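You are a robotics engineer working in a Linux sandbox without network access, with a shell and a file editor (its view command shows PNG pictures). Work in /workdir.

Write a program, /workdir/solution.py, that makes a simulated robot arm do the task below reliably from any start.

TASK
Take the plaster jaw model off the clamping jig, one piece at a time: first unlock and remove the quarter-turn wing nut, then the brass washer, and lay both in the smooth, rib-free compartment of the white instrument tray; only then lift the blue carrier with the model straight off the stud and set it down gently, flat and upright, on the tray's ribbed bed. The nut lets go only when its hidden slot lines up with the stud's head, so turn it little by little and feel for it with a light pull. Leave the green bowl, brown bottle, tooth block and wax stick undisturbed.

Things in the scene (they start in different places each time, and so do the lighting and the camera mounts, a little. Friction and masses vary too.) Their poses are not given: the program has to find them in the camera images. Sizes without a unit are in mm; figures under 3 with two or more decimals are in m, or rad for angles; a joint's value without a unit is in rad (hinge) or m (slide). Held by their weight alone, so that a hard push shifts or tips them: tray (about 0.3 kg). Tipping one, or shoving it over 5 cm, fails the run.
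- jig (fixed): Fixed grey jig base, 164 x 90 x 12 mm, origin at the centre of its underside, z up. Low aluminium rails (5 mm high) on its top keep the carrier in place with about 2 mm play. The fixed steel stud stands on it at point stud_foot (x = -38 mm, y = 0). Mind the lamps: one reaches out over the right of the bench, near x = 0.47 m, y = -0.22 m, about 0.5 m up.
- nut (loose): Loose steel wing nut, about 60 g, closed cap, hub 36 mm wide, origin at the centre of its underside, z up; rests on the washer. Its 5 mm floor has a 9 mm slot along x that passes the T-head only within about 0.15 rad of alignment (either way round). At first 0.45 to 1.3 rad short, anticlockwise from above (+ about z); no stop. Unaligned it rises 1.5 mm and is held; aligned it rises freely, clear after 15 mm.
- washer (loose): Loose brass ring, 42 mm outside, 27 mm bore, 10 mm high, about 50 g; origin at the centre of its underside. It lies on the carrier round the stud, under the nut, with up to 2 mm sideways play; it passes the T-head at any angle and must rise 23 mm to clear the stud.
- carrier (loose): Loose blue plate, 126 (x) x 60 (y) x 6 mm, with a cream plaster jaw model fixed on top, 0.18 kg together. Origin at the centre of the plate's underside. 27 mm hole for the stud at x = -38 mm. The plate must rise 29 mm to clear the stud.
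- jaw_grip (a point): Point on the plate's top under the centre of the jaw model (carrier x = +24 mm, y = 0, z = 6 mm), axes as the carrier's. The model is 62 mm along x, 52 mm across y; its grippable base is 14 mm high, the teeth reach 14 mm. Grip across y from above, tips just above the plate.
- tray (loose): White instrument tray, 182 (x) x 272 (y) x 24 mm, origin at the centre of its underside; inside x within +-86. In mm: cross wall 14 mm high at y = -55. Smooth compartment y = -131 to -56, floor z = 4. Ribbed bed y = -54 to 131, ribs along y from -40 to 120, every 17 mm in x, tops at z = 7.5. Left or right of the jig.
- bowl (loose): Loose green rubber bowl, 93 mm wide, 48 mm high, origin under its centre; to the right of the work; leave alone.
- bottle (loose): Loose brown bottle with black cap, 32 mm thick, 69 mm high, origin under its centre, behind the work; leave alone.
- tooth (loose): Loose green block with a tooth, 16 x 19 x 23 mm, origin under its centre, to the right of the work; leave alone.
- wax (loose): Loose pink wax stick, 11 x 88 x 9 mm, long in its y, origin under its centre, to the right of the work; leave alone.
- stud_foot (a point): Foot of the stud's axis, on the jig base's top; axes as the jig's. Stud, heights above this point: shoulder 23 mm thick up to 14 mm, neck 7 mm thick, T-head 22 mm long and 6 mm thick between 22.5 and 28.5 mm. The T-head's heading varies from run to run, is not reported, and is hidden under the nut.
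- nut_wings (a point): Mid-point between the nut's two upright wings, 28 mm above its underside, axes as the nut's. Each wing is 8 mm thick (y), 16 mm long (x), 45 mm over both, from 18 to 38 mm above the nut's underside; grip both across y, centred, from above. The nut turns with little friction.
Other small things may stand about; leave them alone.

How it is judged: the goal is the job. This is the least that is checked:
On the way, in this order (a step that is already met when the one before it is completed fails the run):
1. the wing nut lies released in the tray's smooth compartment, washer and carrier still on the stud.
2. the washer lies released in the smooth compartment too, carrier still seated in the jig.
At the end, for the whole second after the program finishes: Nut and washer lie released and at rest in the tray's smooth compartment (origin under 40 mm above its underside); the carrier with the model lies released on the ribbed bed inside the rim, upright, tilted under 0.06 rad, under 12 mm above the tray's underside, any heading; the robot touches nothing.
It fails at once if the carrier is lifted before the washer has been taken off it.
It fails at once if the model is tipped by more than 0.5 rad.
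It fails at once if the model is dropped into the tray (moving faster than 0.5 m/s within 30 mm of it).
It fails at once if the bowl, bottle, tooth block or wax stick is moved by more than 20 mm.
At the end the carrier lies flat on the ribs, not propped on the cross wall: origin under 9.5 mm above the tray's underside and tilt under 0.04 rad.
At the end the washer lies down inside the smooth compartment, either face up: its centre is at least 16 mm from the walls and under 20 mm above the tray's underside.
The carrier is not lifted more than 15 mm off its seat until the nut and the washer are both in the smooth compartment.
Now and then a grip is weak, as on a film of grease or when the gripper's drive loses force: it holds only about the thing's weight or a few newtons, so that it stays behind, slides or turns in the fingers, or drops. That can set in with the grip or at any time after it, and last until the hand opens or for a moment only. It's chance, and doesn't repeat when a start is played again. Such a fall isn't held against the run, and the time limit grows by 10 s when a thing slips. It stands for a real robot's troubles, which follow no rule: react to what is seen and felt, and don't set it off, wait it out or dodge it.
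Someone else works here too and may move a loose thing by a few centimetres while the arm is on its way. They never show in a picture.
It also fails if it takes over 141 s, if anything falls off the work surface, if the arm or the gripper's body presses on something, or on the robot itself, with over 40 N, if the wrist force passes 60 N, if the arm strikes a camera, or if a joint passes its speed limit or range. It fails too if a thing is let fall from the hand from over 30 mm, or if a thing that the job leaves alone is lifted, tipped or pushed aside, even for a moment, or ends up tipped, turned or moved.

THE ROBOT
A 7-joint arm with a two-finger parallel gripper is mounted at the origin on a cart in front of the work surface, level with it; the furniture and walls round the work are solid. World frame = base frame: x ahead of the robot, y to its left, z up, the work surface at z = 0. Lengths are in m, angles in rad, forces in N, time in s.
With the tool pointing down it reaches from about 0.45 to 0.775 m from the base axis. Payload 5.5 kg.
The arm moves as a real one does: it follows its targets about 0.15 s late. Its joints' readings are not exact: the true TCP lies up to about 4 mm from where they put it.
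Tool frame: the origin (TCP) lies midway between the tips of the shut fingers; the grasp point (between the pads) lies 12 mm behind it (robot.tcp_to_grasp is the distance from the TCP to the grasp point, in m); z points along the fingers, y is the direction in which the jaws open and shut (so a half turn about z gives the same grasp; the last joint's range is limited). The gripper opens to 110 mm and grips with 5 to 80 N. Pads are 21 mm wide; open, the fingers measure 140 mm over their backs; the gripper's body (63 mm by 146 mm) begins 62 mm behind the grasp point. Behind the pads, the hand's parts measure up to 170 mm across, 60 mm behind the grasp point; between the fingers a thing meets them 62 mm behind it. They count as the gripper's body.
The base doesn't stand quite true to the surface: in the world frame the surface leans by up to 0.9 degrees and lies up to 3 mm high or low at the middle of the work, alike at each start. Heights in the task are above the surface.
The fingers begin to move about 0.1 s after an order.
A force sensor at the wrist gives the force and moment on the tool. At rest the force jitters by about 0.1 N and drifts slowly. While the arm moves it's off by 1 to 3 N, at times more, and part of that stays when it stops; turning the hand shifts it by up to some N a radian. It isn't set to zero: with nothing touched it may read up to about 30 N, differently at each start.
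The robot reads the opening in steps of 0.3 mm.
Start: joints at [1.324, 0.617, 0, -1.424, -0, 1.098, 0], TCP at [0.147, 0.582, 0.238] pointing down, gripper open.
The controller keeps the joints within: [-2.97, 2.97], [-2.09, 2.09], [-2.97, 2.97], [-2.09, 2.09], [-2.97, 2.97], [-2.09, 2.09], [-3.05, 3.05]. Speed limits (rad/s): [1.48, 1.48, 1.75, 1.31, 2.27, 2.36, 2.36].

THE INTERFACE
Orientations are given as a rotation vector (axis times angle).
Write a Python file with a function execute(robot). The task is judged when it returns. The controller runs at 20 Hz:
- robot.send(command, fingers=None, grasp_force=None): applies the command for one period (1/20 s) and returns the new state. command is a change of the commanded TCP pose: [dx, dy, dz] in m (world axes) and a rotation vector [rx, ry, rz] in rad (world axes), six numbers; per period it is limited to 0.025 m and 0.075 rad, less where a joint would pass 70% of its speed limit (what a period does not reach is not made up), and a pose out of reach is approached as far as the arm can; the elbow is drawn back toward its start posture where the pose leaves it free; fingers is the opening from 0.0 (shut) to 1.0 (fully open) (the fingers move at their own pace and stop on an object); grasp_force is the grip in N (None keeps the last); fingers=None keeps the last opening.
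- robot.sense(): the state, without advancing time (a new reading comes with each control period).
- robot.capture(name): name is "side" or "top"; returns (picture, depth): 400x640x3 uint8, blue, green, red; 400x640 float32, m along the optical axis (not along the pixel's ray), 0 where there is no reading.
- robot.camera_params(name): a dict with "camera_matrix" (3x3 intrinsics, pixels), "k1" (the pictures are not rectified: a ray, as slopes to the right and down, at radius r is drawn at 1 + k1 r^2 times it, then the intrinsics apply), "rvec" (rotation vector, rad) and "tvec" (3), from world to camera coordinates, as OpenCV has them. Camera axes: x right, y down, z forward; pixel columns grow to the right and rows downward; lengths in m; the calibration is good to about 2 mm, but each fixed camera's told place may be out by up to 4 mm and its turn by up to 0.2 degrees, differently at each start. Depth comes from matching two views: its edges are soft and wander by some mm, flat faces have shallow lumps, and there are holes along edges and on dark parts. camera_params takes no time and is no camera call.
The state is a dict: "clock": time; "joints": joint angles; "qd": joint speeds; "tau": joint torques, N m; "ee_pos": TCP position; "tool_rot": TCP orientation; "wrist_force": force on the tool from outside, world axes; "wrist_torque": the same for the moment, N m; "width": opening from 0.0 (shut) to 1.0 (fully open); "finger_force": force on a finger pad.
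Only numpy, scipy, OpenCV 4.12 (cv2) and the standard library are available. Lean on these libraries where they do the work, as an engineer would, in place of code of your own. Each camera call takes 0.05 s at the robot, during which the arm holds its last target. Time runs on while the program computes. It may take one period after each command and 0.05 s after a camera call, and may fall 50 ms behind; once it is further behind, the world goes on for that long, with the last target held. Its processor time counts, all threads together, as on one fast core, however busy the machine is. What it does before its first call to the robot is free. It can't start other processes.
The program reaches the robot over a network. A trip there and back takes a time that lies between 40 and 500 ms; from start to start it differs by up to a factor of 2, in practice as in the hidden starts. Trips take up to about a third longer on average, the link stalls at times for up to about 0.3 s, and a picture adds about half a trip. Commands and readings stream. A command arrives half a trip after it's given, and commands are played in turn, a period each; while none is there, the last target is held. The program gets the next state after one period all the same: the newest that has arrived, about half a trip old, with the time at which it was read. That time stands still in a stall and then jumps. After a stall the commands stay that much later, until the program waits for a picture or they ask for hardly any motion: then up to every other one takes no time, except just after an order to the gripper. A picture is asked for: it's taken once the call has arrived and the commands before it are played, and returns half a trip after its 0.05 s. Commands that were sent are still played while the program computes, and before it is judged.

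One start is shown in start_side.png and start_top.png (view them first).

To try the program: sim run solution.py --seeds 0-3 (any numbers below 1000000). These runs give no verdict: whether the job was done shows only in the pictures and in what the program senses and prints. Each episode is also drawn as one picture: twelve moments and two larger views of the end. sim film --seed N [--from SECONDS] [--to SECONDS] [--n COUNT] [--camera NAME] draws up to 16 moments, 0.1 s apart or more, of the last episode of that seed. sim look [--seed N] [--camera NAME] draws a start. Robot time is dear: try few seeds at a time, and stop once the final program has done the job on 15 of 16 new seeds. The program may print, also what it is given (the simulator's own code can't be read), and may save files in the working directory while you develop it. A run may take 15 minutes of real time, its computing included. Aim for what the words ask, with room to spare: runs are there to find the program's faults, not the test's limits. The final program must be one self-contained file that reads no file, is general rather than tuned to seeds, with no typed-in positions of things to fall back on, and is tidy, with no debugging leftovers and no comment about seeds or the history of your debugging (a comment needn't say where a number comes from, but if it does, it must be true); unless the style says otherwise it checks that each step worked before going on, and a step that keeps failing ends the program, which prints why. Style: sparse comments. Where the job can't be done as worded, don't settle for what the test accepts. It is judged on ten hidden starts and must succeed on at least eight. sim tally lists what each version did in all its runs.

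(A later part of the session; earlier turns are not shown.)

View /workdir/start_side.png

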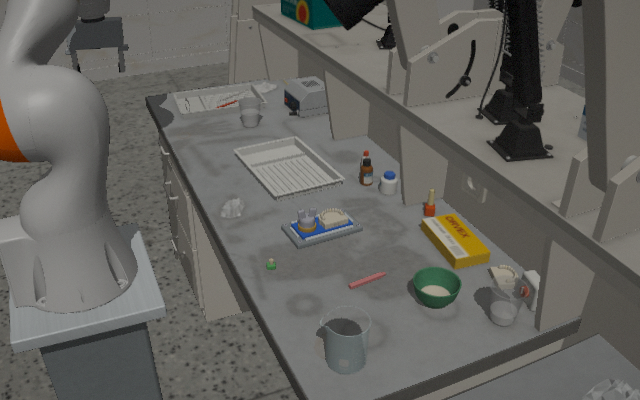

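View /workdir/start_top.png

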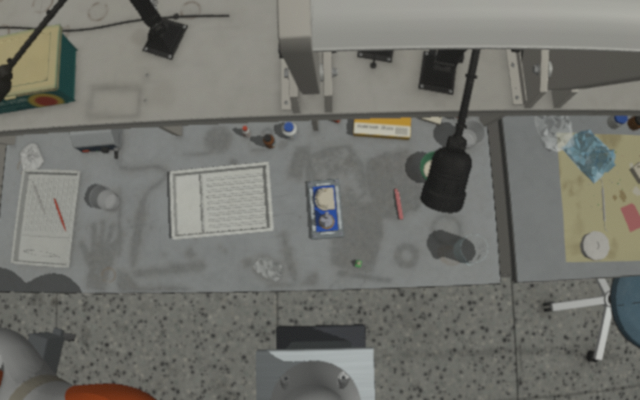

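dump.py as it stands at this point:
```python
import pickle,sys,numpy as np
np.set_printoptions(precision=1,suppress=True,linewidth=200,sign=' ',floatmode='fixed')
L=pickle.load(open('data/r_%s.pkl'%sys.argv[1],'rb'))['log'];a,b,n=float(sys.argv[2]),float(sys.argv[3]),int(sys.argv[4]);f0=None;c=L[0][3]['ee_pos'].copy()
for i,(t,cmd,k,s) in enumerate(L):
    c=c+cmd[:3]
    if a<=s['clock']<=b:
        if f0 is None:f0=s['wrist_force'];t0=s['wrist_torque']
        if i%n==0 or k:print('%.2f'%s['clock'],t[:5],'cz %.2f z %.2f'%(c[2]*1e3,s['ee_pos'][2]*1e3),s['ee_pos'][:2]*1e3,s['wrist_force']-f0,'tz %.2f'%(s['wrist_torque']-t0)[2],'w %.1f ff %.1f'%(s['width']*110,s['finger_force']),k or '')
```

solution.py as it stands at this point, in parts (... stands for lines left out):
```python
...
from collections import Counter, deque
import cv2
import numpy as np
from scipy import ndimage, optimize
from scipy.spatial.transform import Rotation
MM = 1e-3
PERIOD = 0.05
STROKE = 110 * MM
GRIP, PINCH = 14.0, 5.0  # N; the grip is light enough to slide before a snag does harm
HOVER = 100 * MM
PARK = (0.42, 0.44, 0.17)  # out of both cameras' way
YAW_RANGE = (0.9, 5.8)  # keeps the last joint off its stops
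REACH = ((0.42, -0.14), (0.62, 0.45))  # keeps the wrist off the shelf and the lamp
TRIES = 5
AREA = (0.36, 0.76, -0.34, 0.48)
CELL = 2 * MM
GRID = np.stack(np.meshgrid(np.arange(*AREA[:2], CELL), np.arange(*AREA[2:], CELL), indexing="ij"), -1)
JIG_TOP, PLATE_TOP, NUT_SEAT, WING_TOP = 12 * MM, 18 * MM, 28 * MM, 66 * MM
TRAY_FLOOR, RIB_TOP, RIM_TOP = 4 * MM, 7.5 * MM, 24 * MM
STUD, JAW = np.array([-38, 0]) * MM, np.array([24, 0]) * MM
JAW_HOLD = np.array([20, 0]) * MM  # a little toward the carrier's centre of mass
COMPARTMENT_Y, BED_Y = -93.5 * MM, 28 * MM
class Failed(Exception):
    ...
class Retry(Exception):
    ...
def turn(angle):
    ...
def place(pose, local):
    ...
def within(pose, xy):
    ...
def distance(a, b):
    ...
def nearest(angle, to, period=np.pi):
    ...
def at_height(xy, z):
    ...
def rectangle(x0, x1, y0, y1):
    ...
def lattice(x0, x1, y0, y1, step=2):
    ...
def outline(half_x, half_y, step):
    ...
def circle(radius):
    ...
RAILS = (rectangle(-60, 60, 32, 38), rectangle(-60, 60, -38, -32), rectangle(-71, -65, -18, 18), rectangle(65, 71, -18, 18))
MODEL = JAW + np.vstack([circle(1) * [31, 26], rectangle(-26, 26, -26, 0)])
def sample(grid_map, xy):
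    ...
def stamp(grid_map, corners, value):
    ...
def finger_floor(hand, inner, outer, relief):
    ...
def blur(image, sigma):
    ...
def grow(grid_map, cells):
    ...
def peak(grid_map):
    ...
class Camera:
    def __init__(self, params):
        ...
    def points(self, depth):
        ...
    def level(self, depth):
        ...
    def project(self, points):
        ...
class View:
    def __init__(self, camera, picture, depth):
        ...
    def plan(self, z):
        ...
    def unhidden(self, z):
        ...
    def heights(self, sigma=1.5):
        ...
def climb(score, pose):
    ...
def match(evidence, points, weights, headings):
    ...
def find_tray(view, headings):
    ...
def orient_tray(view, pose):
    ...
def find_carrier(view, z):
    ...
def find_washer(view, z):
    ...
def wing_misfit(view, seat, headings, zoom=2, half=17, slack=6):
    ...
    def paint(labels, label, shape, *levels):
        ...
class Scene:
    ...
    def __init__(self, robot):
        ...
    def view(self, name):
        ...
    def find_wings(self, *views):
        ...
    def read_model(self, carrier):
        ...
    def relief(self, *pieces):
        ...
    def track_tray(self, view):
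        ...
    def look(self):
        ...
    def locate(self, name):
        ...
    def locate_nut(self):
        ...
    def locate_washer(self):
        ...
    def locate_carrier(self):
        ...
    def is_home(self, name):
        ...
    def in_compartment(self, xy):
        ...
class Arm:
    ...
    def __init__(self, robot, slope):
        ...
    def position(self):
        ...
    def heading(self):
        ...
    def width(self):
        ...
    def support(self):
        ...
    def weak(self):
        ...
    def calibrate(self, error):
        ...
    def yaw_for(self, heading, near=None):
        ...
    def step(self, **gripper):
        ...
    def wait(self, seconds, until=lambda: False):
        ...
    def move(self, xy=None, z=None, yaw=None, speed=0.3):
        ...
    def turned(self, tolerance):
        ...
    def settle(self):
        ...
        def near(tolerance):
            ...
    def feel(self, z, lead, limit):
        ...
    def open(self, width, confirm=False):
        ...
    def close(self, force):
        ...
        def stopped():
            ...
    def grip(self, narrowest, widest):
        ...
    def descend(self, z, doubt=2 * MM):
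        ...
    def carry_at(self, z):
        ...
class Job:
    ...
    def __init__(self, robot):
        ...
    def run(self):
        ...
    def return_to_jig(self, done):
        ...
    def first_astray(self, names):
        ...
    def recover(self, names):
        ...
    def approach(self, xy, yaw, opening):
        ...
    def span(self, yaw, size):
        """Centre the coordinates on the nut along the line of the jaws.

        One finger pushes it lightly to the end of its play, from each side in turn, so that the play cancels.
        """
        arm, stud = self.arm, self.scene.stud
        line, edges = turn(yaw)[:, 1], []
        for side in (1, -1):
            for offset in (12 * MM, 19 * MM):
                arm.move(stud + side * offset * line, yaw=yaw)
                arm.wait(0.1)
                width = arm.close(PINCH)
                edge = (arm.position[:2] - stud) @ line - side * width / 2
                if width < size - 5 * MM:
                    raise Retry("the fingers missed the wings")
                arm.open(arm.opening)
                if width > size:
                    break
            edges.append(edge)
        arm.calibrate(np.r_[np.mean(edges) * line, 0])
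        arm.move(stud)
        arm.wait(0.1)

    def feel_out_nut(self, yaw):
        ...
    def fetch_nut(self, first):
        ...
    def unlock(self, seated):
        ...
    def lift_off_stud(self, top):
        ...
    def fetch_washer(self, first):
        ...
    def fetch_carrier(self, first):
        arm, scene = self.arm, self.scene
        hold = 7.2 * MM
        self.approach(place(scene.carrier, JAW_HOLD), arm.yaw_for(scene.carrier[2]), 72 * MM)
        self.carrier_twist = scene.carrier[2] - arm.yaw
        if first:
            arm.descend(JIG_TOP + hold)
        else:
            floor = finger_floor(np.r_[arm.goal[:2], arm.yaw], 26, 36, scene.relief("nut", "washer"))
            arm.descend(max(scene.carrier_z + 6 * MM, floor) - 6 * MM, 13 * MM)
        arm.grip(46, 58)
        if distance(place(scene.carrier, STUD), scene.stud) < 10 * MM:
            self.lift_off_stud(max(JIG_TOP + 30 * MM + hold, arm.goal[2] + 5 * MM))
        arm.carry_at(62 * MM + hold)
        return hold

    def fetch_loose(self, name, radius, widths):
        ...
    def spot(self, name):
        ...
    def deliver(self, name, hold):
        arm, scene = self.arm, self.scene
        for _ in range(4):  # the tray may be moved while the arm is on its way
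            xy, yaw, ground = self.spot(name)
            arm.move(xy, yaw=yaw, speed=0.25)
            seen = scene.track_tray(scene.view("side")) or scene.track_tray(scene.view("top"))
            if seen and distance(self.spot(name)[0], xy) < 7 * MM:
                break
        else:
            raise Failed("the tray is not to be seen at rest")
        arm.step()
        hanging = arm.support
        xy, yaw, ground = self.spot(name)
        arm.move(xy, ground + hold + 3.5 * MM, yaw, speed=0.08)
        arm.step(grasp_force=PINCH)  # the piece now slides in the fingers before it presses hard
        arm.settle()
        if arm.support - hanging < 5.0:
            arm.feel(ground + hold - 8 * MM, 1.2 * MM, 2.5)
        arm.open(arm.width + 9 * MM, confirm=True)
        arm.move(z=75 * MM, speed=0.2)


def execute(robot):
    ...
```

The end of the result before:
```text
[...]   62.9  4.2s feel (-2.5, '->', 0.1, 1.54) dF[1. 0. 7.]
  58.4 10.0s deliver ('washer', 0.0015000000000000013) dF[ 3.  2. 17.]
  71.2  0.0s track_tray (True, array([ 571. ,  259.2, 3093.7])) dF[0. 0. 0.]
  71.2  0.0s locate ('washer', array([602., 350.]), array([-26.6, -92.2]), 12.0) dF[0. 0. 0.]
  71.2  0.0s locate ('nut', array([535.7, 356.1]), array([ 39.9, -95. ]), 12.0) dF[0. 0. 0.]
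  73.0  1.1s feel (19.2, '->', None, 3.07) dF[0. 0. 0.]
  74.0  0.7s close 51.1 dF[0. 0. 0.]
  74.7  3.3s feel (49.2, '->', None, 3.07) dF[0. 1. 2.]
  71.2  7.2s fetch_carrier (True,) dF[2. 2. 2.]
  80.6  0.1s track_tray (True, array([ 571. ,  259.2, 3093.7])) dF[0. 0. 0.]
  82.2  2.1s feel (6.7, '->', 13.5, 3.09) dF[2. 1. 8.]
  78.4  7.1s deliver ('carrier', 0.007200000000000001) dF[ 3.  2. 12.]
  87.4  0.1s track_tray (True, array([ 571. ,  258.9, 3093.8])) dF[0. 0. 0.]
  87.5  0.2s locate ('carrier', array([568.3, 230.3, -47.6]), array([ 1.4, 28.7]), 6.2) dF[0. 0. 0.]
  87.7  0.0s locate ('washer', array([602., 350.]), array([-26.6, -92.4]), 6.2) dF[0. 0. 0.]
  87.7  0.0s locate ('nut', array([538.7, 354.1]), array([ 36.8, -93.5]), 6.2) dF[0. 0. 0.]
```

```bash
cd /workdir; tail -n 14 data/r_30282.txt; tail -n 26 data/r_28839.txt | head -14; python3 dump.py 34553 77 81 2; python3 dump.py 58417 62 68.5 4; python3 - <<'E'
import pickle,cv2,numpy as np
rows=[]
for k in('34553','28839','30282','58417'):
    R=pickle.load(open('data/r_%s.pkl'%k,'rb'));T=[p for p in R['pics'] if p[0]=='top']
    a=[p for p in T if p[2]=='recover'][0]
    rows.append(np.hstack([cv2.resize(p[3][0][130:270,150:400],None,fx=3,fy=3,interpolation=2) for p in(a,T[-1])]))
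cv2.imwrite('a.png',np.vstack(rows))
E
```

View /workdir/a.png

```text
  71.5  0.2s locate ('carrier', array([ 545.4,   98.4, -147. ]), array([  27.7, -127.9]), 26.6) dF[0. 0. 0.]
  71.7  0.0s locate ('washer', array([584.,  62.]), array([-13.9, -95. ]), 26.6) dF[0. 0. 0.]
  71.7  0.0s locate ('nut', array([518. ,  61.2]), array([ 51.8, -88.4]), 26.6) dF[0. 0. 0.]
  68.0  3.7s recover (['nut', 'washer', 'carrier'],) dF[2. 2. 2.]
  74.9  5.7s feel (26.6, '->', None, 2.99) dF[0. 0. 1.]
  80.6  0.6s close 51.1 dF[3. 4. 3.]
  71.7 10.2s fetch_carrier (False,) dF[3. 5. 3.]
  83.4  0.1s track_tray (True, array([ 561.8,  -31.4, 3053.9])) dF[0. 0. 0.]
  85.1  2.2s feel (6.7, '->', 13.8, 3.05) dF[1. 1. 5.]
  81.9  6.7s deliver ('carrier', 0.007200000000000001) dF[2. 1. 7.]
  90.6  0.1s track_tray (True, array([ 561.8,  -30.6, 3047.9])) dF[0. 0. 0.]
  90.7  0.2s locate ('carrier', array([ 560. ,  -57.1, -110.1]), array([-0.6, 26.5]), 10.1) dF[0. 0. 0.]
  90.9  0.0s locate ('washer', array([590.,  62.]), array([-19.4, -94.9]), 10.1) dF[0. 0. 0.]
  90.9  0.0s locate ('nut', array([518.6,  68. ]), array([ 52.2, -94.1]), 10.1) dF[0. 0. 0.]
  46.2  2.8s feel (44.0, '->', None, 3.19) dF[0. 0. 1.]
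  42.6  6.7s fetch_washer (True,) dF[1. 1. 1.]
  54.4  0.1s track_tray (True, array([ 520.8,  -29.1, 3074.3])) dF[0. 0. 0.]
  54.4  0.0s locate ('washer', array([520., 152.]), array([  13. , -180.6]), 12.0) dF[0. 0. 0.]
  54.4  0.0s locate ('nut', array([472. ,  68.8]), array([ 55.4, -94.4]), 12.0) dF[0. 0. 0.]
  51.2  3.2s recover (['nut', 'washer'],) dF[2. 1. 2.]
  57.8  3.1s feel (1.5, '->', None, 4.52) dF[0. 0. 0.]
  60.8  0.8s close 41.4 dF[2. 0. 1.]
  54.4  8.1s fetch_washer (False,) dF[2. 3. 2.]
  63.9  0.0s track_tray (True, array([ 520.8,  -29.1, 3074.3])) dF[0. 0. 0.]
  65.5  2.9s feel (-2.5, '->', 3.6, 4.65) dF[1. 1. 5.]
  62.5  7.2s deliver ('washer', 0.001500000013038516) dF[ 2.  2. 11.]
  72.5  0.1s track_tray (True, array([ 520.9,  -29.1, 3075.1])) dF[0. 0. 0.]
  72.5  0.0s locate ('washer', array([540.,  64.]), array([-12.9, -94.1]), 12.0) dF[0. 0. 0.]
77.33 deliv cz 75.72 z 75.66 [572.9 -53.0] [ 0.0  0.0  0.0] tz 0.00 w 51.1 ff 14.0 
77.43 deliv cz 74.29 z 75.66 [572.9 -53.0] [-0.0  0.1 -0.1] tz 0.00 w 51.1 ff 14.0 
77.53 deliv cz 70.41 z 75.66 [572.9 -53.0] [-0.0 -0.0 -0.0] tz 0.01 w 51.1 ff 14.0 
77.63 deliv cz 64.70 z 75.66 [572.8 -53.0] [ 0.0 -0.0 -0.0] tz 0.01 w 51.1 ff 14.0 
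77.72 deliv cz 57.77 z 75.54 [572.9 -53.0] [-0.1 -0.1  0.2] tz 0.01 w 51.1 ff 14.0 
77.83 deliv cz 50.22 z 74.11 [572.9 -53.1] [-0.0  0.2  0.4] tz 0.01 w 51.1 ff 14.0 
77.92 deliv cz 42.67 z 71.06 [572.9 -53.1] [-0.0  0.3  0.6] tz 0.01 w 51.1 ff 14.0 
78.01 deliv cz 35.74 z 66.91 [572.9 -53.2] [-0.6 -0.1 -0.1] tz 0.02 w 51.1 ff 14.0 
78.13 deliv cz 30.03 z 58.90 [572.9 -53.3] [-0.2  0.4  0.2] tz 0.01 w 51.1 ff 14.0 
78.20 deliv cz 26.15 z 54.10 [572.9 -53.4] [-0.3  0.1 -0.6] tz 0.00 w 51.1 ff 14.0 
78.33 deliv cz 24.72 z 44.81 [572.9 -53.5] [-0.0 -0.1 -0.1] tz 0.00 w 51.1 ff 14.0 
78.35 deliv cz 24.72 z 43.00 [572.9 -53.5] [ 0.4  0.0 -0.4] tz 0.01 w 51.1 ff 14.0 {'grasp_force': 5.0}
78.40 deliv cz 24.72 z 39.75 [572.9 -53.6] [-0.4 -0.0 -0.5] tz 0.01 w 51.1 ff 14.0 
78.53 deliv cz 24.72 z 32.51 [572.9 -53.7] [-0.1  0.1  0.4] tz 0.00 w 51.1 ff 14.0 
78.62 deliv cz 24.72 z 28.42 [572.9 -53.7] [ 0.6  0.3 -0.2] tz 0.01 w 51.1 ff 14.0 
78.72 deliv cz 24.72 z 25.93 [572.8 -53.8] [ 0.0 -0.0 -0.5] tz 0.01 w 51.4 ff 5.0 
78.83 deliv cz 24.72 z 24.93 [572.9 -53.8] [-0.1 -0.0 -0.2] tz 0.01 w 51.4 ff 5.0 
78.89 feel cz 23.92 z 24.77 [572.9 -53.8] [-0.1 -0.0  0.0] tz 0.01 w 51.4 ff 5.0 
78.96 feel cz 23.51 z 24.71 [572.9 -53.8] [-0.1 -0.0  0.1] tz 0.01 w 51.4 ff 5.0 
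79.11 feel cz 23.48 z 24.67 [572.9 -53.8] [ 0.0  0.1 -0.1] tz 0.00 w 51.4 ff 5.0 
79.23 feel cz 23.47 z 24.61 [572.9 -53.8] [-0.0 -0.0  0.0] tz 0.01 w 51.4 ff 5.0 
79.32 feel cz 23.27 z 24.24 [572.9 -53.8] [ 0.1 -0.1  0.2] tz 0.00 w 51.4 ff 5.0 
79.38 feel cz 22.93 z 23.86 [572.9 -53.8] [ 0.2  0.1 -0.2] tz 0.01 w 51.4 ff 5.0 
79.53 feel cz 22.38 z 23.50 [572.9 -53.8] [ 0.0 -0.0  0.1] tz 0.00 w 51.4 ff 5.0 
79.62 feel cz 22.26 z 23.47 [573.0 -53.8] [-0.1  0.1  2.1] tz -0.00 w 51.4 ff 5.0 
79.69 feel cz 23.54 z 23.42 [573.0 -53.8] [ 0.0  0.3  2.5] tz 0.00 w 51.4 ff 5.0 
79.74 deliv cz 23.54 z 23.32 [573.0 -53.8] [ 0.1  0.2  2.4] tz -0.00 w 51.4 ff 5.0 {'fingers': 0.5491937474290416}
79.81 deliv cz 23.54 z 23.12 [573.0 -53.8] [ 0.0  0.0  2.2] tz 0.00 w 51.4 ff 5.0 
79.92 deliv cz 23.54 z 22.67 [573.0 -53.8] [-0.0  0.2  2.3] tz -0.00 w 51.4 ff 5.0 
80.01 deliv cz 23.54 z 22.43 [573.0 -53.8] [ 0.0  0.1  2.5] tz -0.00 w 51.4 ff 5.0 
80.12 deliv cz 23.54 z 22.82 [572.9 -53.8] [-0.0  0.1  1.5] tz -0.00 w 51.4 ff 5.0 
80.22 deliv cz 23.54 z 23.34 [573.0 -53.8] [ 0.1  0.1  1.9] tz 0.01 w 58.6 ff 0.0 
80.32 deliv cz 27.23 z 23.49 [573.0 -53.8] [ 0.1  0.2  1.9] tz 0.00 w 60.1 ff 0.0 
80.42 deliv cz 36.63 z 23.53 [573.0 -53.8] [ 0.1  0.1  1.8] tz 0.00 w 60.4 ff 0.0 
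80.52 deliv cz 49.19 z 23.54 [573.0 -53.8] [ 0.1  0.1  1.8] tz 0.01 w 60.4 ff 0.0 
80.63 deliv cz 62.38 z 23.69 [573.0 -53.8] [ 0.1 -0.1  1.2] tz 0.00 w 60.4 ff 0.0 
80.71 deliv cz 73.68 z 25.14 [572.9 -53.8] [-0.1  0.1  0.9] tz 0.01 w 60.4 ff 0.0 
80.82 deliv cz 80.54 z 31.73 [572.8 -53.7] [-0.4  0.0  0.3] tz 0.01 w 60.4 ff 0.0 
80.93  cz 81.59 z 44.05 [572.9 -53.5] [-0.1  0.3  0.5] tz 0.01 w 60.4 ff 0.0 
62.07 deliv cz 22.91 z 52.70 [ 602.4  351.1] [-0.0 -0.3 -0.5] tz 0.01 w 41.8 ff 14.0 
62.30 deliv cz 12.67 z 38.90 [ 602.5  350.9] [ 0.5  0.1 -0.7] tz 0.00 w 41.8 ff 14.0 
62.43 deliv cz 11.11 z 29.15 [ 602.6  350.8] [-0.0 -0.2 -0.8] tz 0.01 w 41.8 ff 14.0 {'grasp_force': 5.0}
62.47 deliv cz 11.11 z 26.77 [ 602.6  350.7] [-0.1 -0.5 -0.9] tz 0.01 w 41.8 ff 14.0 
62.67 deliv cz 11.11 z 15.19 [ 602.6  350.5] [ 0.6 -0.1 -1.3] tz 0.00 w 41.8 ff 14.0 
62.88 deliv cz 11.11 z 11.30 [ 602.6  350.5] [ 0.3 -0.3 -0.7] tz 0.01 w 42.1 ff 5.0 
63.09 feel cz 9.93 z 11.11 [ 602.6  350.5] [ 0.2 -0.2  0.1] tz 0.01 w 40.5 ff 5.0 
63.28 feel cz 9.91 z 11.03 [ 602.7  350.5] [ 0.1 -0.2  0.5] tz -0.00 w 40.5 ff 5.0 
63.49 feel cz 9.15 z 10.08 [ 602.7  350.6] [ 0.3 -0.2  0.2] tz 0.00 w 40.5 ff 5.0 
63.68 feel cz 8.76 z 9.92 [ 602.7  350.5] [ 0.3 -0.5  0.5] tz -0.01 w 40.5 ff 5.0 
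63.88 feel cz 8.38 z 9.37 [ 602.7  350.6] [ 0.1 -0.2  0.5] tz -0.00 w 40.8 ff 5.0 
64.10 feel cz 7.67 z 8.81 [ 602.7  350.5] [ 0.3 -0.1  0.3] tz -0.00 w 40.8 ff 5.0 
64.28 feel cz 7.41 z 8.47 [ 602.7  350.5] [ 0.2 -0.1  0.4] tz -0.00 w 40.8 ff 5.0 
64.46 feel cz 6.85 z 7.92 [ 602.7  350.5] [ 0.3 -0.2  0.1] tz -0.01 w 40.8 ff 5.0 
64.69 feel cz 6.39 z 7.50 [ 602.7  350.5] [-0.0  0.1  0.2] tz -0.01 w 40.8 ff 5.0 
64.89 feel cz 5.93 z 6.99 [ 602.7  350.5] [-0.0  0.1  0.2] tz -0.00 w 40.8 ff 5.0 
65.08 feel cz 5.44 z 6.52 [ 602.7  350.5] [ 0.0 -0.1  0.3] tz -0.00 w 40.8 ff 5.0 
65.29 feel cz 5.04 z 6.07 [ 602.7  350.5] [-0.0 -0.0  0.2] tz -0.00 w 40.8 ff 5.0 
65.47 feel cz 4.49 z 5.62 [ 602.7  350.5] [-0.0 -0.1  0.2] tz -0.00 w 40.8 ff 5.0 
65.65 feel cz 4.05 z 5.24 [ 602.7  350.5] [ 0.2 -0.1  0.4] tz -0.00 w 40.8 ff 5.0 
65.89 feel cz 3.55 z 4.63 [ 602.7  350.5] [ 0.0 -0.2  0.1] tz -0.01 w 40.8 ff 5.0 
66.09 feel cz 3.07 z 4.18 [ 602.7  350.5] [-0.2 -0.3  0.2] tz -0.01 w 40.8 ff 5.0 
66.29 feel cz 2.79 z 3.70 [ 602.7  350.5] [-0.2 -0.1  0.1] tz -0.01 w 40.8 ff 5.0 
66.46 feel cz 2.22 z 3.29 [ 602.7  350.5] [ 0.0 -0.1  0.3] tz -0.00 w 40.8 ff 5.0 
66.68 feel cz 1.79 z 2.98 [ 602.8  350.5] [-0.1 -0.1  1.1] tz -0.00 w 40.8 ff 5.8 
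66.88 feel cz 1.48 z 2.60 [ 602.8  350.5] [-0.1  0.2  1.6] tz 0.00 w 40.8 ff 6.1 
67.10 feel cz 2.31 z 2.19 [ 602.9  350.6] [-0.4 -0.1  6.7] tz 0.00 w 40.8 ff 8.3 
67.15 deliv cz 2.31 z 2.17 [ 602.9  350.6] [-0.3 -0.2  7.7] tz -0.00 w 40.8 ff 8.7 {'fingers': 0.4528860551213493}
67.28 deliv cz 2.31 z 2.12 [ 603.0  350.6] [-0.4 -0.1 11.1] tz 0.00 w 40.8 ff 10.4 
67.48 deliv cz 2.31 z 2.09 [ 603.2  350.7] [  0.4   0.3  11.9] tz 0.01 w 40.8 ff 11.4 
67.68 deliv cz 3.27 z 2.30 [ 602.7  350.5] [-0.9 -0.6  1.2] tz -0.03 w 49.2 ff 0.8 
67.90 deliv cz 21.70 z 2.32 [ 602.6  350.4] [-1.1 -0.5  1.3] tz -0.02 w 49.9 ff 0.8 
68.09 deliv cz 50.78 z 2.47 [ 602.6  350.4] [-0.6 -0.3  0.8] tz -0.01 w 49.9 ff 0.7 
68.28 deliv cz 73.47 z 11.18 [ 602.5  350.5] [ 0.3 -0.8 -1.3] tz 0.00 w 49.9 ff 0.0 
68.49  cz 77.28 z 37.03 [ 602.5  350.9] [ 0.3  0.4 -0.9] tz 0.01 w 49.9 ff 0.0
```

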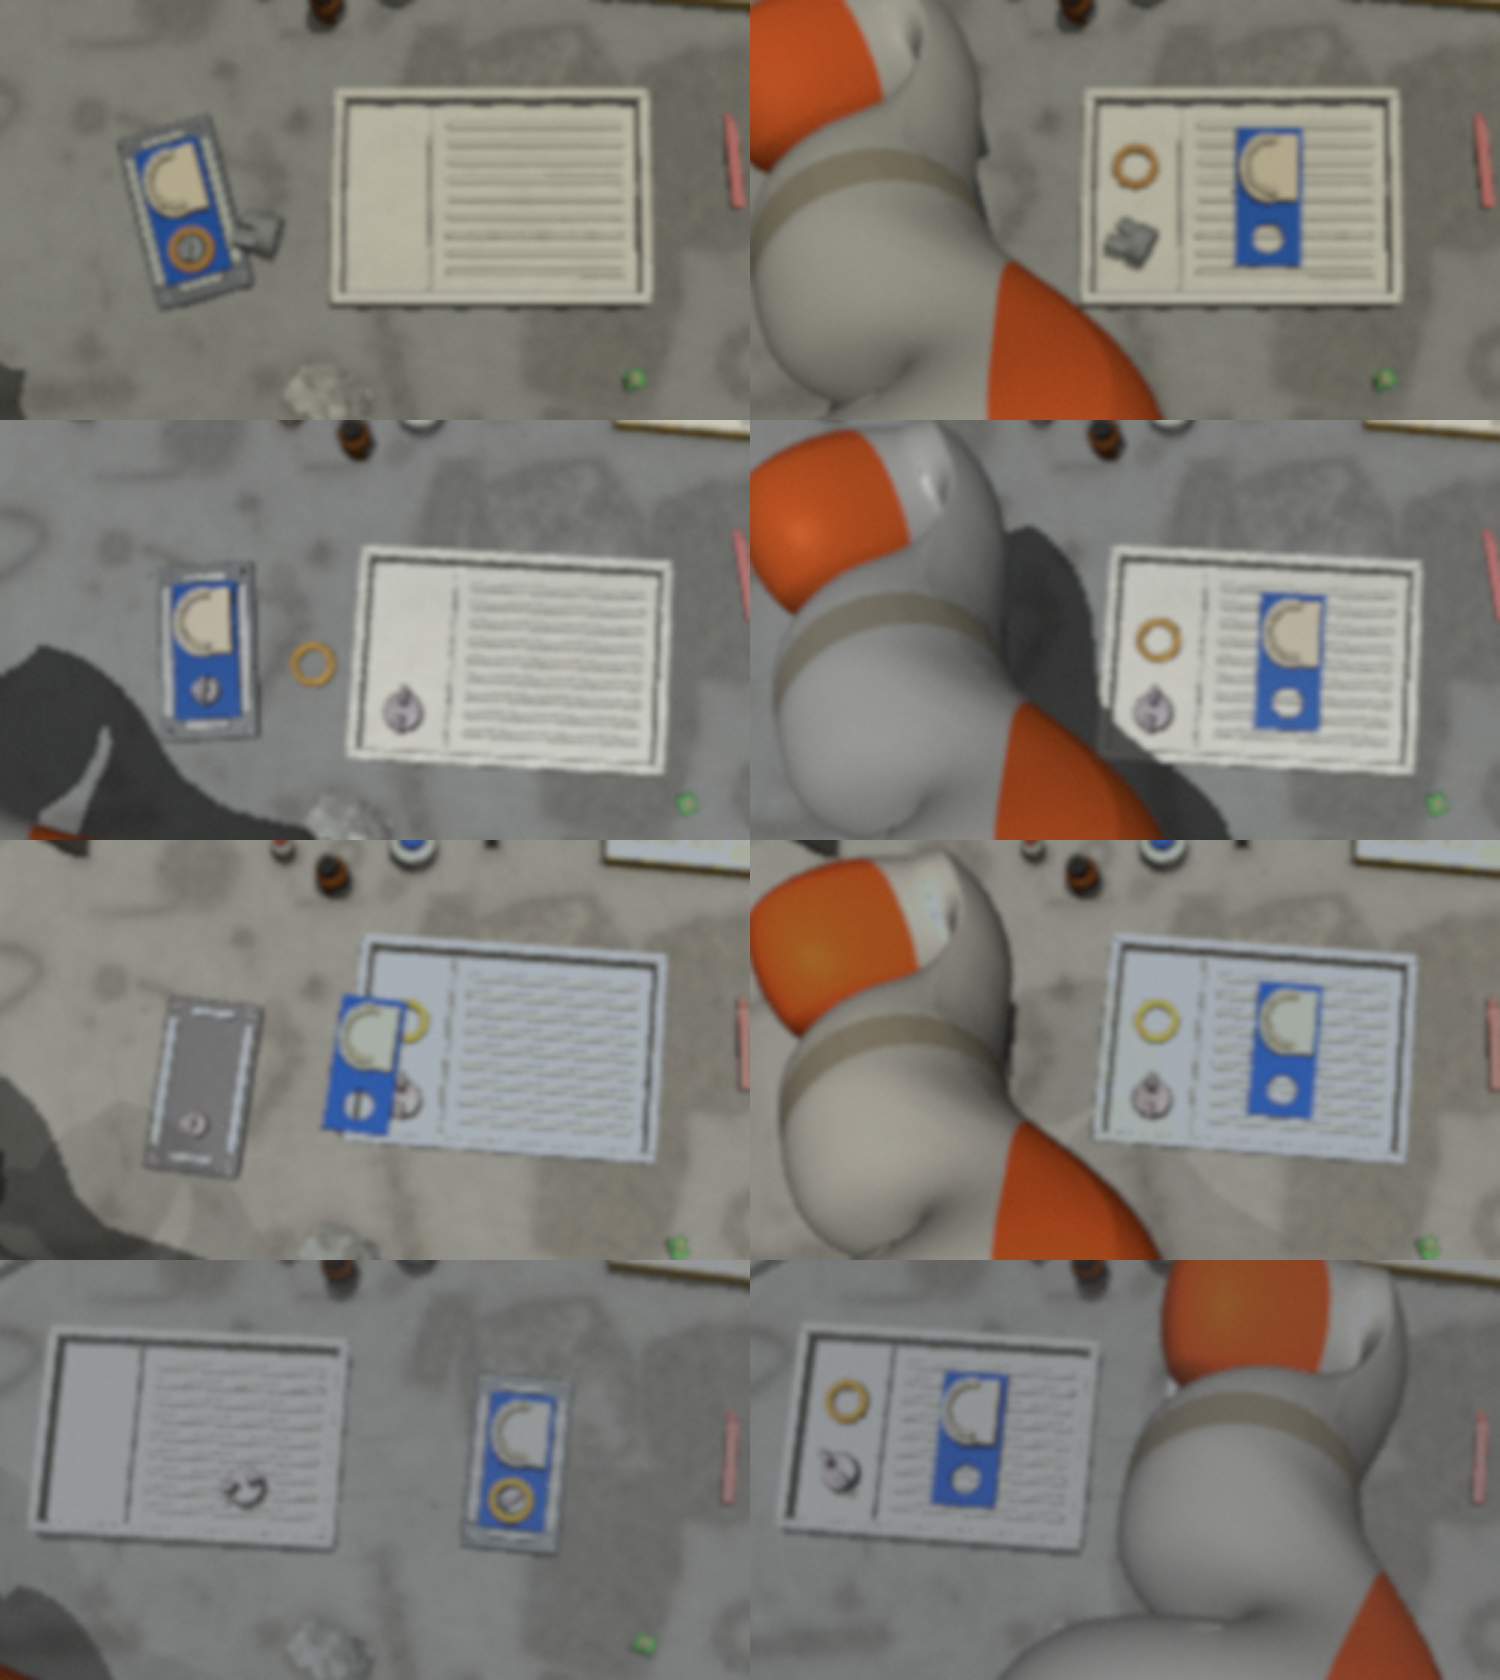

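```bash
cd /workdir; python3 - <<'E'
s=open('solution.py').read()
def rep(a,b):
    global s
    assert s.count(a)==1,a
    s=s.replace(a,b)
rep('''            arm.descend(max(scene.carrier_z + 6 * MM, floor) - 6 * MM, 13 * MM)
        arm.grip(46, 58)
''','''            arm.descend(max(scene.carrier_z + 6 * MM, floor), 9 * MM)
        arm.grip(46, 63)
        if arm.width > 57 * MM:  # held by the plate's edges
            hold -= 3 * MM
''')
rep('''        arm.step(grasp_force=PINCH)''','''        arm.wait(0.1)
        arm.step(grasp_force=PINCH)''')
rep('''1.2 * MM, 2.5)
        arm.open''','''1.2 * MM, 2.5)
        arm.move(z=arm.goal[2] + 0.3 * MM)
        arm.wait(0.1)
        arm.open''')
open('solution.py','w').write(s)
E
cat > replay.py <<'E'
import pickle,glob,sys,numpy as np,solution as S
np.set_printoptions(precision=1,suppress=True,legacy='1.25')
rec=[];_p=S.peak;_m=S.match
def peak(m):
    c,s=_p(m);rec.append('%.1f/%.1f'%(s*1e3,(m*(S.distance(S.GRID,c)>.045)).max()*1e3));return c,s
def match(*a):
    r=_m(*a);rec.append('m%.2f'%r[1]);return r
S.peak=peak;S.match=match
class R:
    def __init__(s,d):s.d=d;s.i=0
    def camera_params(s,n):return s.d['cam'][n]
    def capture(s,n):s.i+=1;return s.d['pics'][s.i-1][3]
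for f in sys.argv[1:]:
    d=pickle.load(open(f,'rb'));r=R(d);rec.clear();sc=S.Scene(r);print(f,rec);k=0
    for n,t,tag,_ in d['pics'][2:]:
        rec.clear()
        if n=='side':sc.track_tray(sc.view(n));print('    side',rec,end='');continue
        try:
            sc.look()
            for nm in('carrier','washer','nut'):
                try:sc.locate(nm)
                except S.Retry as e:rec.append('none')
        except S.Retry as e:rec.append(e)
        print('   top',tag,rec)
E
python3 replay.py data/r_*.pkl old/r_67598.pkl old/r_21407.pkl old/r_30282.pkl old/r_10013.pkl;  python3 - <<'E'
import pickle,glob,numpy as np
for f in sorted(glob.glob('data/r_*.pkl')):
    L=pickle.load(open(f,'rb'))['log']
    F=np.array([l[3]['wrist_force'] for l in L]);k=np.linalg.norm(F-F[0],axis=1).argmax()
    print(f,'| Fmax',(F[k]-F[0]).round(),L[k][3]['clock'],L[k][0])
E
head -30 data/r_30282.txt
```

```text
data/r_28839.pkl ['m0.16', 'm1.03', 'm1.17']
    side ['m0.95']    side ['m0.96']   top  ['m1.06', 'm0.00', 'none', '94.1/87.7', '95.1/88.1', '16.8/4.9']
   top recover ['m1.02', 'm0.19', 'm0.19', '180.7/64.3', '182.0/64.2', '15.6/6.8']
    side ['m0.74']   top  ['m1.02', 'm0.08', 'm0.08', '117.8/81.6', '117.0/81.4', '17.0/6.8']
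    side ['m0.66']   top  ['m0.95', 'm0.17', 'm0.17', '117.7/95.5', '116.6/95.3', '15.4/7.1']
data/r_30282.pkl ['m0.19', 'm1.05', 'm1.11']
    side ['m1.10']   top  ['m1.09', 'm0.00', 'none', '89.8/86.9', '90.2/86.9', '15.4/5.1']
    side ['m0.95']   top  ['m0.91', 'm0.00', 'none', '158.5/87.7', '163.0/87.1', '9.8/5.2']
   top recover ['m1.05', 'm0.20', 'm0.20', '80.9/60.3', '77.7/54.8', '11.3/7.3']
    side ['m0.85']   top  ['m1.07', 'm0.20', 'm0.20', '157.3/91.2', '161.4/90.8', '15.2/5.5']
data/r_34553.pkl ['m0.18', 'm1.33', 'm1.08']
    side ['m1.02']   top recover ['m1.35', 'm0.18', 'm0.18', '125.2/33.2', '120.6/33.5', '20.1/4.3']
    side ['m0.97']   top  ['m1.18', 'm0.01', 'none', '85.1/83.8', '86.0/83.6', '18.0/5.8']
    side ['m0.94']   top  ['m1.35', 'm0.08', 'm0.08', '111.7/86.7', '111.6/86.4', '18.7/5.0']
    side ['m0.73']   top  ['m1.31', 'm0.19', 'm0.19', '111.1/88.2', '111.3/88.5', '19.0/4.5']
data/r_58417.pkl ['m0.16', 'm1.09', 'm1.04']
   top recover ['m1.10', 'm0.15', 'm0.15', '142.2/26.5', '138.0/32.5', '14.3/7.2']
    side ['m0.79']   top  ['m1.12', 'm0.00', 'none', '72.7/50.8', '73.2/51.5', '17.3/6.7']
    side ['m0.79']   top  ['m1.12', 'm0.00', 'none', '155.2/68.8', '153.0/69.4', '19.2/4.8']
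    side ['m0.79']   top  ['m1.14', 'm0.18', 'm0.18', '155.3/70.3', '153.4/70.5', '17.5/6.0']
old/r_67598.pkl ['m0.16', 'm1.21', 'm1.10']
    side ['m0.90']    side ['m0.97']   top  ['m0.98', 'm0.00', 'none', '84.7/83.4', '85.1/83.5', '11.4/5.6']
   top recover ['m1.08', 'm0.16', 'm0.16', '188.9/82.8', '183.3/85.4', '14.2/5.3']
    side ['m0.88']   top  ['m1.12', 'm0.08', 'm0.08', '173.5/79.0', '172.6/79.5', '15.8/13.9']
    side ['m0.84']   top  ['m1.07', 'm0.18', 'm0.18', '172.5/89.3', '171.8/89.9', '13.0/4.0']
old/r_21407.pkl ['m0.17', 'm1.17', 'm1.12']
    side ['m0.80']    side ['m0.85']   top  ['m1.23', 'm0.00', 'none', '82.8/79.6', '82.1/79.7', '18.4/6.6']
    side ['m0.82']   top  ['m1.23', 'm0.00', 'none', '172.0/93.9', '171.8/93.8', '18.1/5.3']
    side ['m0.84']   top  ['m1.17', 'm0.18', 'm0.18', '171.4/86.9', '171.5/86.4', '17.1/5.8']
old/r_30282.pkl ['m0.19', 'm1.07', 'm1.11']
   top recover ['m1.03', 'm0.18', 'm0.19', '48.3/31.9', 'none', '12.5/4.5']
    side ['m1.15']   top recover ['m1.07', 'm0.18', 'm0.18', '47.4/42.8', 'none', '12.6/7.5']
    side ['m1.15']    side ['m1.07']   top  ['m1.07', 'm0.00', 'none', '89.9/87.5', '89.0/87.0', '17.1/5.2']
    side ['m0.99']   top  ['m0.91', 'm0.00', 'none', '165.8/88.1', '164.4/87.5', '11.0/5.0']
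    side ['m0.86']   top  ['m1.09', 'm0.20', 'm0.20', '165.4/90.2', '163.8/89.6', '17.1/6.5']
old/r_10013.pkl ['m0.18', 'm1.14', 'm1.02']
    side ['m0.83']    side ['m0.90']   top  ['m1.13', 'm0.00', 'none', '87.7/79.2', '87.6/82.3', '16.0/5.4']
    side ['m0.72']   top  ['m0.98', 'm0.00', 'none', '151.3/94.4', '153.8/93.6', '16.0/4.2']
    side ['m0.54']   top  ['m1.13', 'm0.19', 'm0.19', '151.8/89.3', '154.2/89.3', '18.5/4.5']
data/r_28839.pkl | Fmax [-3. -2. 17.] 9.6917 fetch_nut
data/r_30282.pkl | Fmax [  6.   1. -29.] 24.2083 fetch_nut
data/r_34553.pkl | Fmax [ -8. -10.  15.] 21.1583 close
data/r_58417.pkl | Fmax [-3. -1. 20.] 9.6917 fetch_nut
   6.2  3.1s feel (56.0, '->', 70.5, 3.63) dF[1. 0. 5.]
   9.3  0.0s calibrate [0.  0.  4.7] dF[0. 0. 0.]
  10.6  0.8s close 47.7 dF[ 4. 11. 10.]
  12.3  0.7s close 55.5 dF[ 5. 10. 10.]
  13.3  0.0s calibrate [ 0.9 -1.7  0. ] dF[0. 0. 0.]
  13.8  0.8s close 43.3 dF[1. 1. 0.]
  17.4  0.8s close 27.1 dF[10.  5. 10.]
  19.1  0.9s close 18.1 dF[ 8.  4. 11.]
  20.3  0.0s calibrate [2.3 1.2 0. ] dF[0. 0. 0.]
  21.0  0.9s close 7.8 dF[1. 1. 1.]
  22.9  0.3s feel (51.0, '->', None, 2.36) dF[0. 0. 3.]
  23.3  0.6s feel (53.5, '->', 51.1, 2.36) dF[ 2.  1. 14.]
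  24.8  0.3s feel (51.3, '->', None, 2.49) dF[0. 0. 1.]
  25.1  0.6s feel (53.8, '->', 51.5, 2.49) dF[1. 1. 7.]
  26.6  0.4s feel (51.7, '->', None, 2.62) dF[0. 0. 0.]
  27.0  0.6s feel (54.2, '->', 52.6, 2.62) dF[0. 0. 6.]
  28.6  0.4s feel (52.8, '->', None, 2.75) dF[0. 0. 1.]
  28.9  1.2s feel (55.3, '->', None, 2.75) dF[0. 0. 0.]
  30.3  1.6s feel (66.5, '->', None, 2.78) dF[0. 0. 1.]
   3.7 28.6s fetch_nut (True,) dF[ 9. 11. 29.]
  33.9  0.0s track_tray (True, array([ 561.8,  -30.7, 3048.8])) dF[0. 0. 0.]
  35.6  2.2s feel (17.0, '->', 24.3, 2.78) dF[0. 1. 3.]
  32.2  6.8s deliver ('nut', 0.021) dF[1. 2. 7.]
  40.7  0.1s track_tray (True, array([ 561.7,  -30.8, 3048.2])) dF[0. 0. 0.]
  40.8  0.0s locate ('nut', array([520.2,  68.5]), array([ 50.5, -95. ]), 12.0) dF[0. 0. 0.]
  42.5  1.1s feel (19.5, '->', None, 3.01) dF[0. 0. 0.]
  43.7  0.7s close 40.8 dF[0. 0. 0.]
  44.3  2.7s feel (44.0, '->', None, 3.01) dF[1. 1. 1.]
  40.8  6.6s fetch_washer (True,) dF[2. 1. 2.]
  50.0  0.1s track_tray (True, array([ 561.7,  -30.8, 3048.2])) dF[0. 0. 0.]
```

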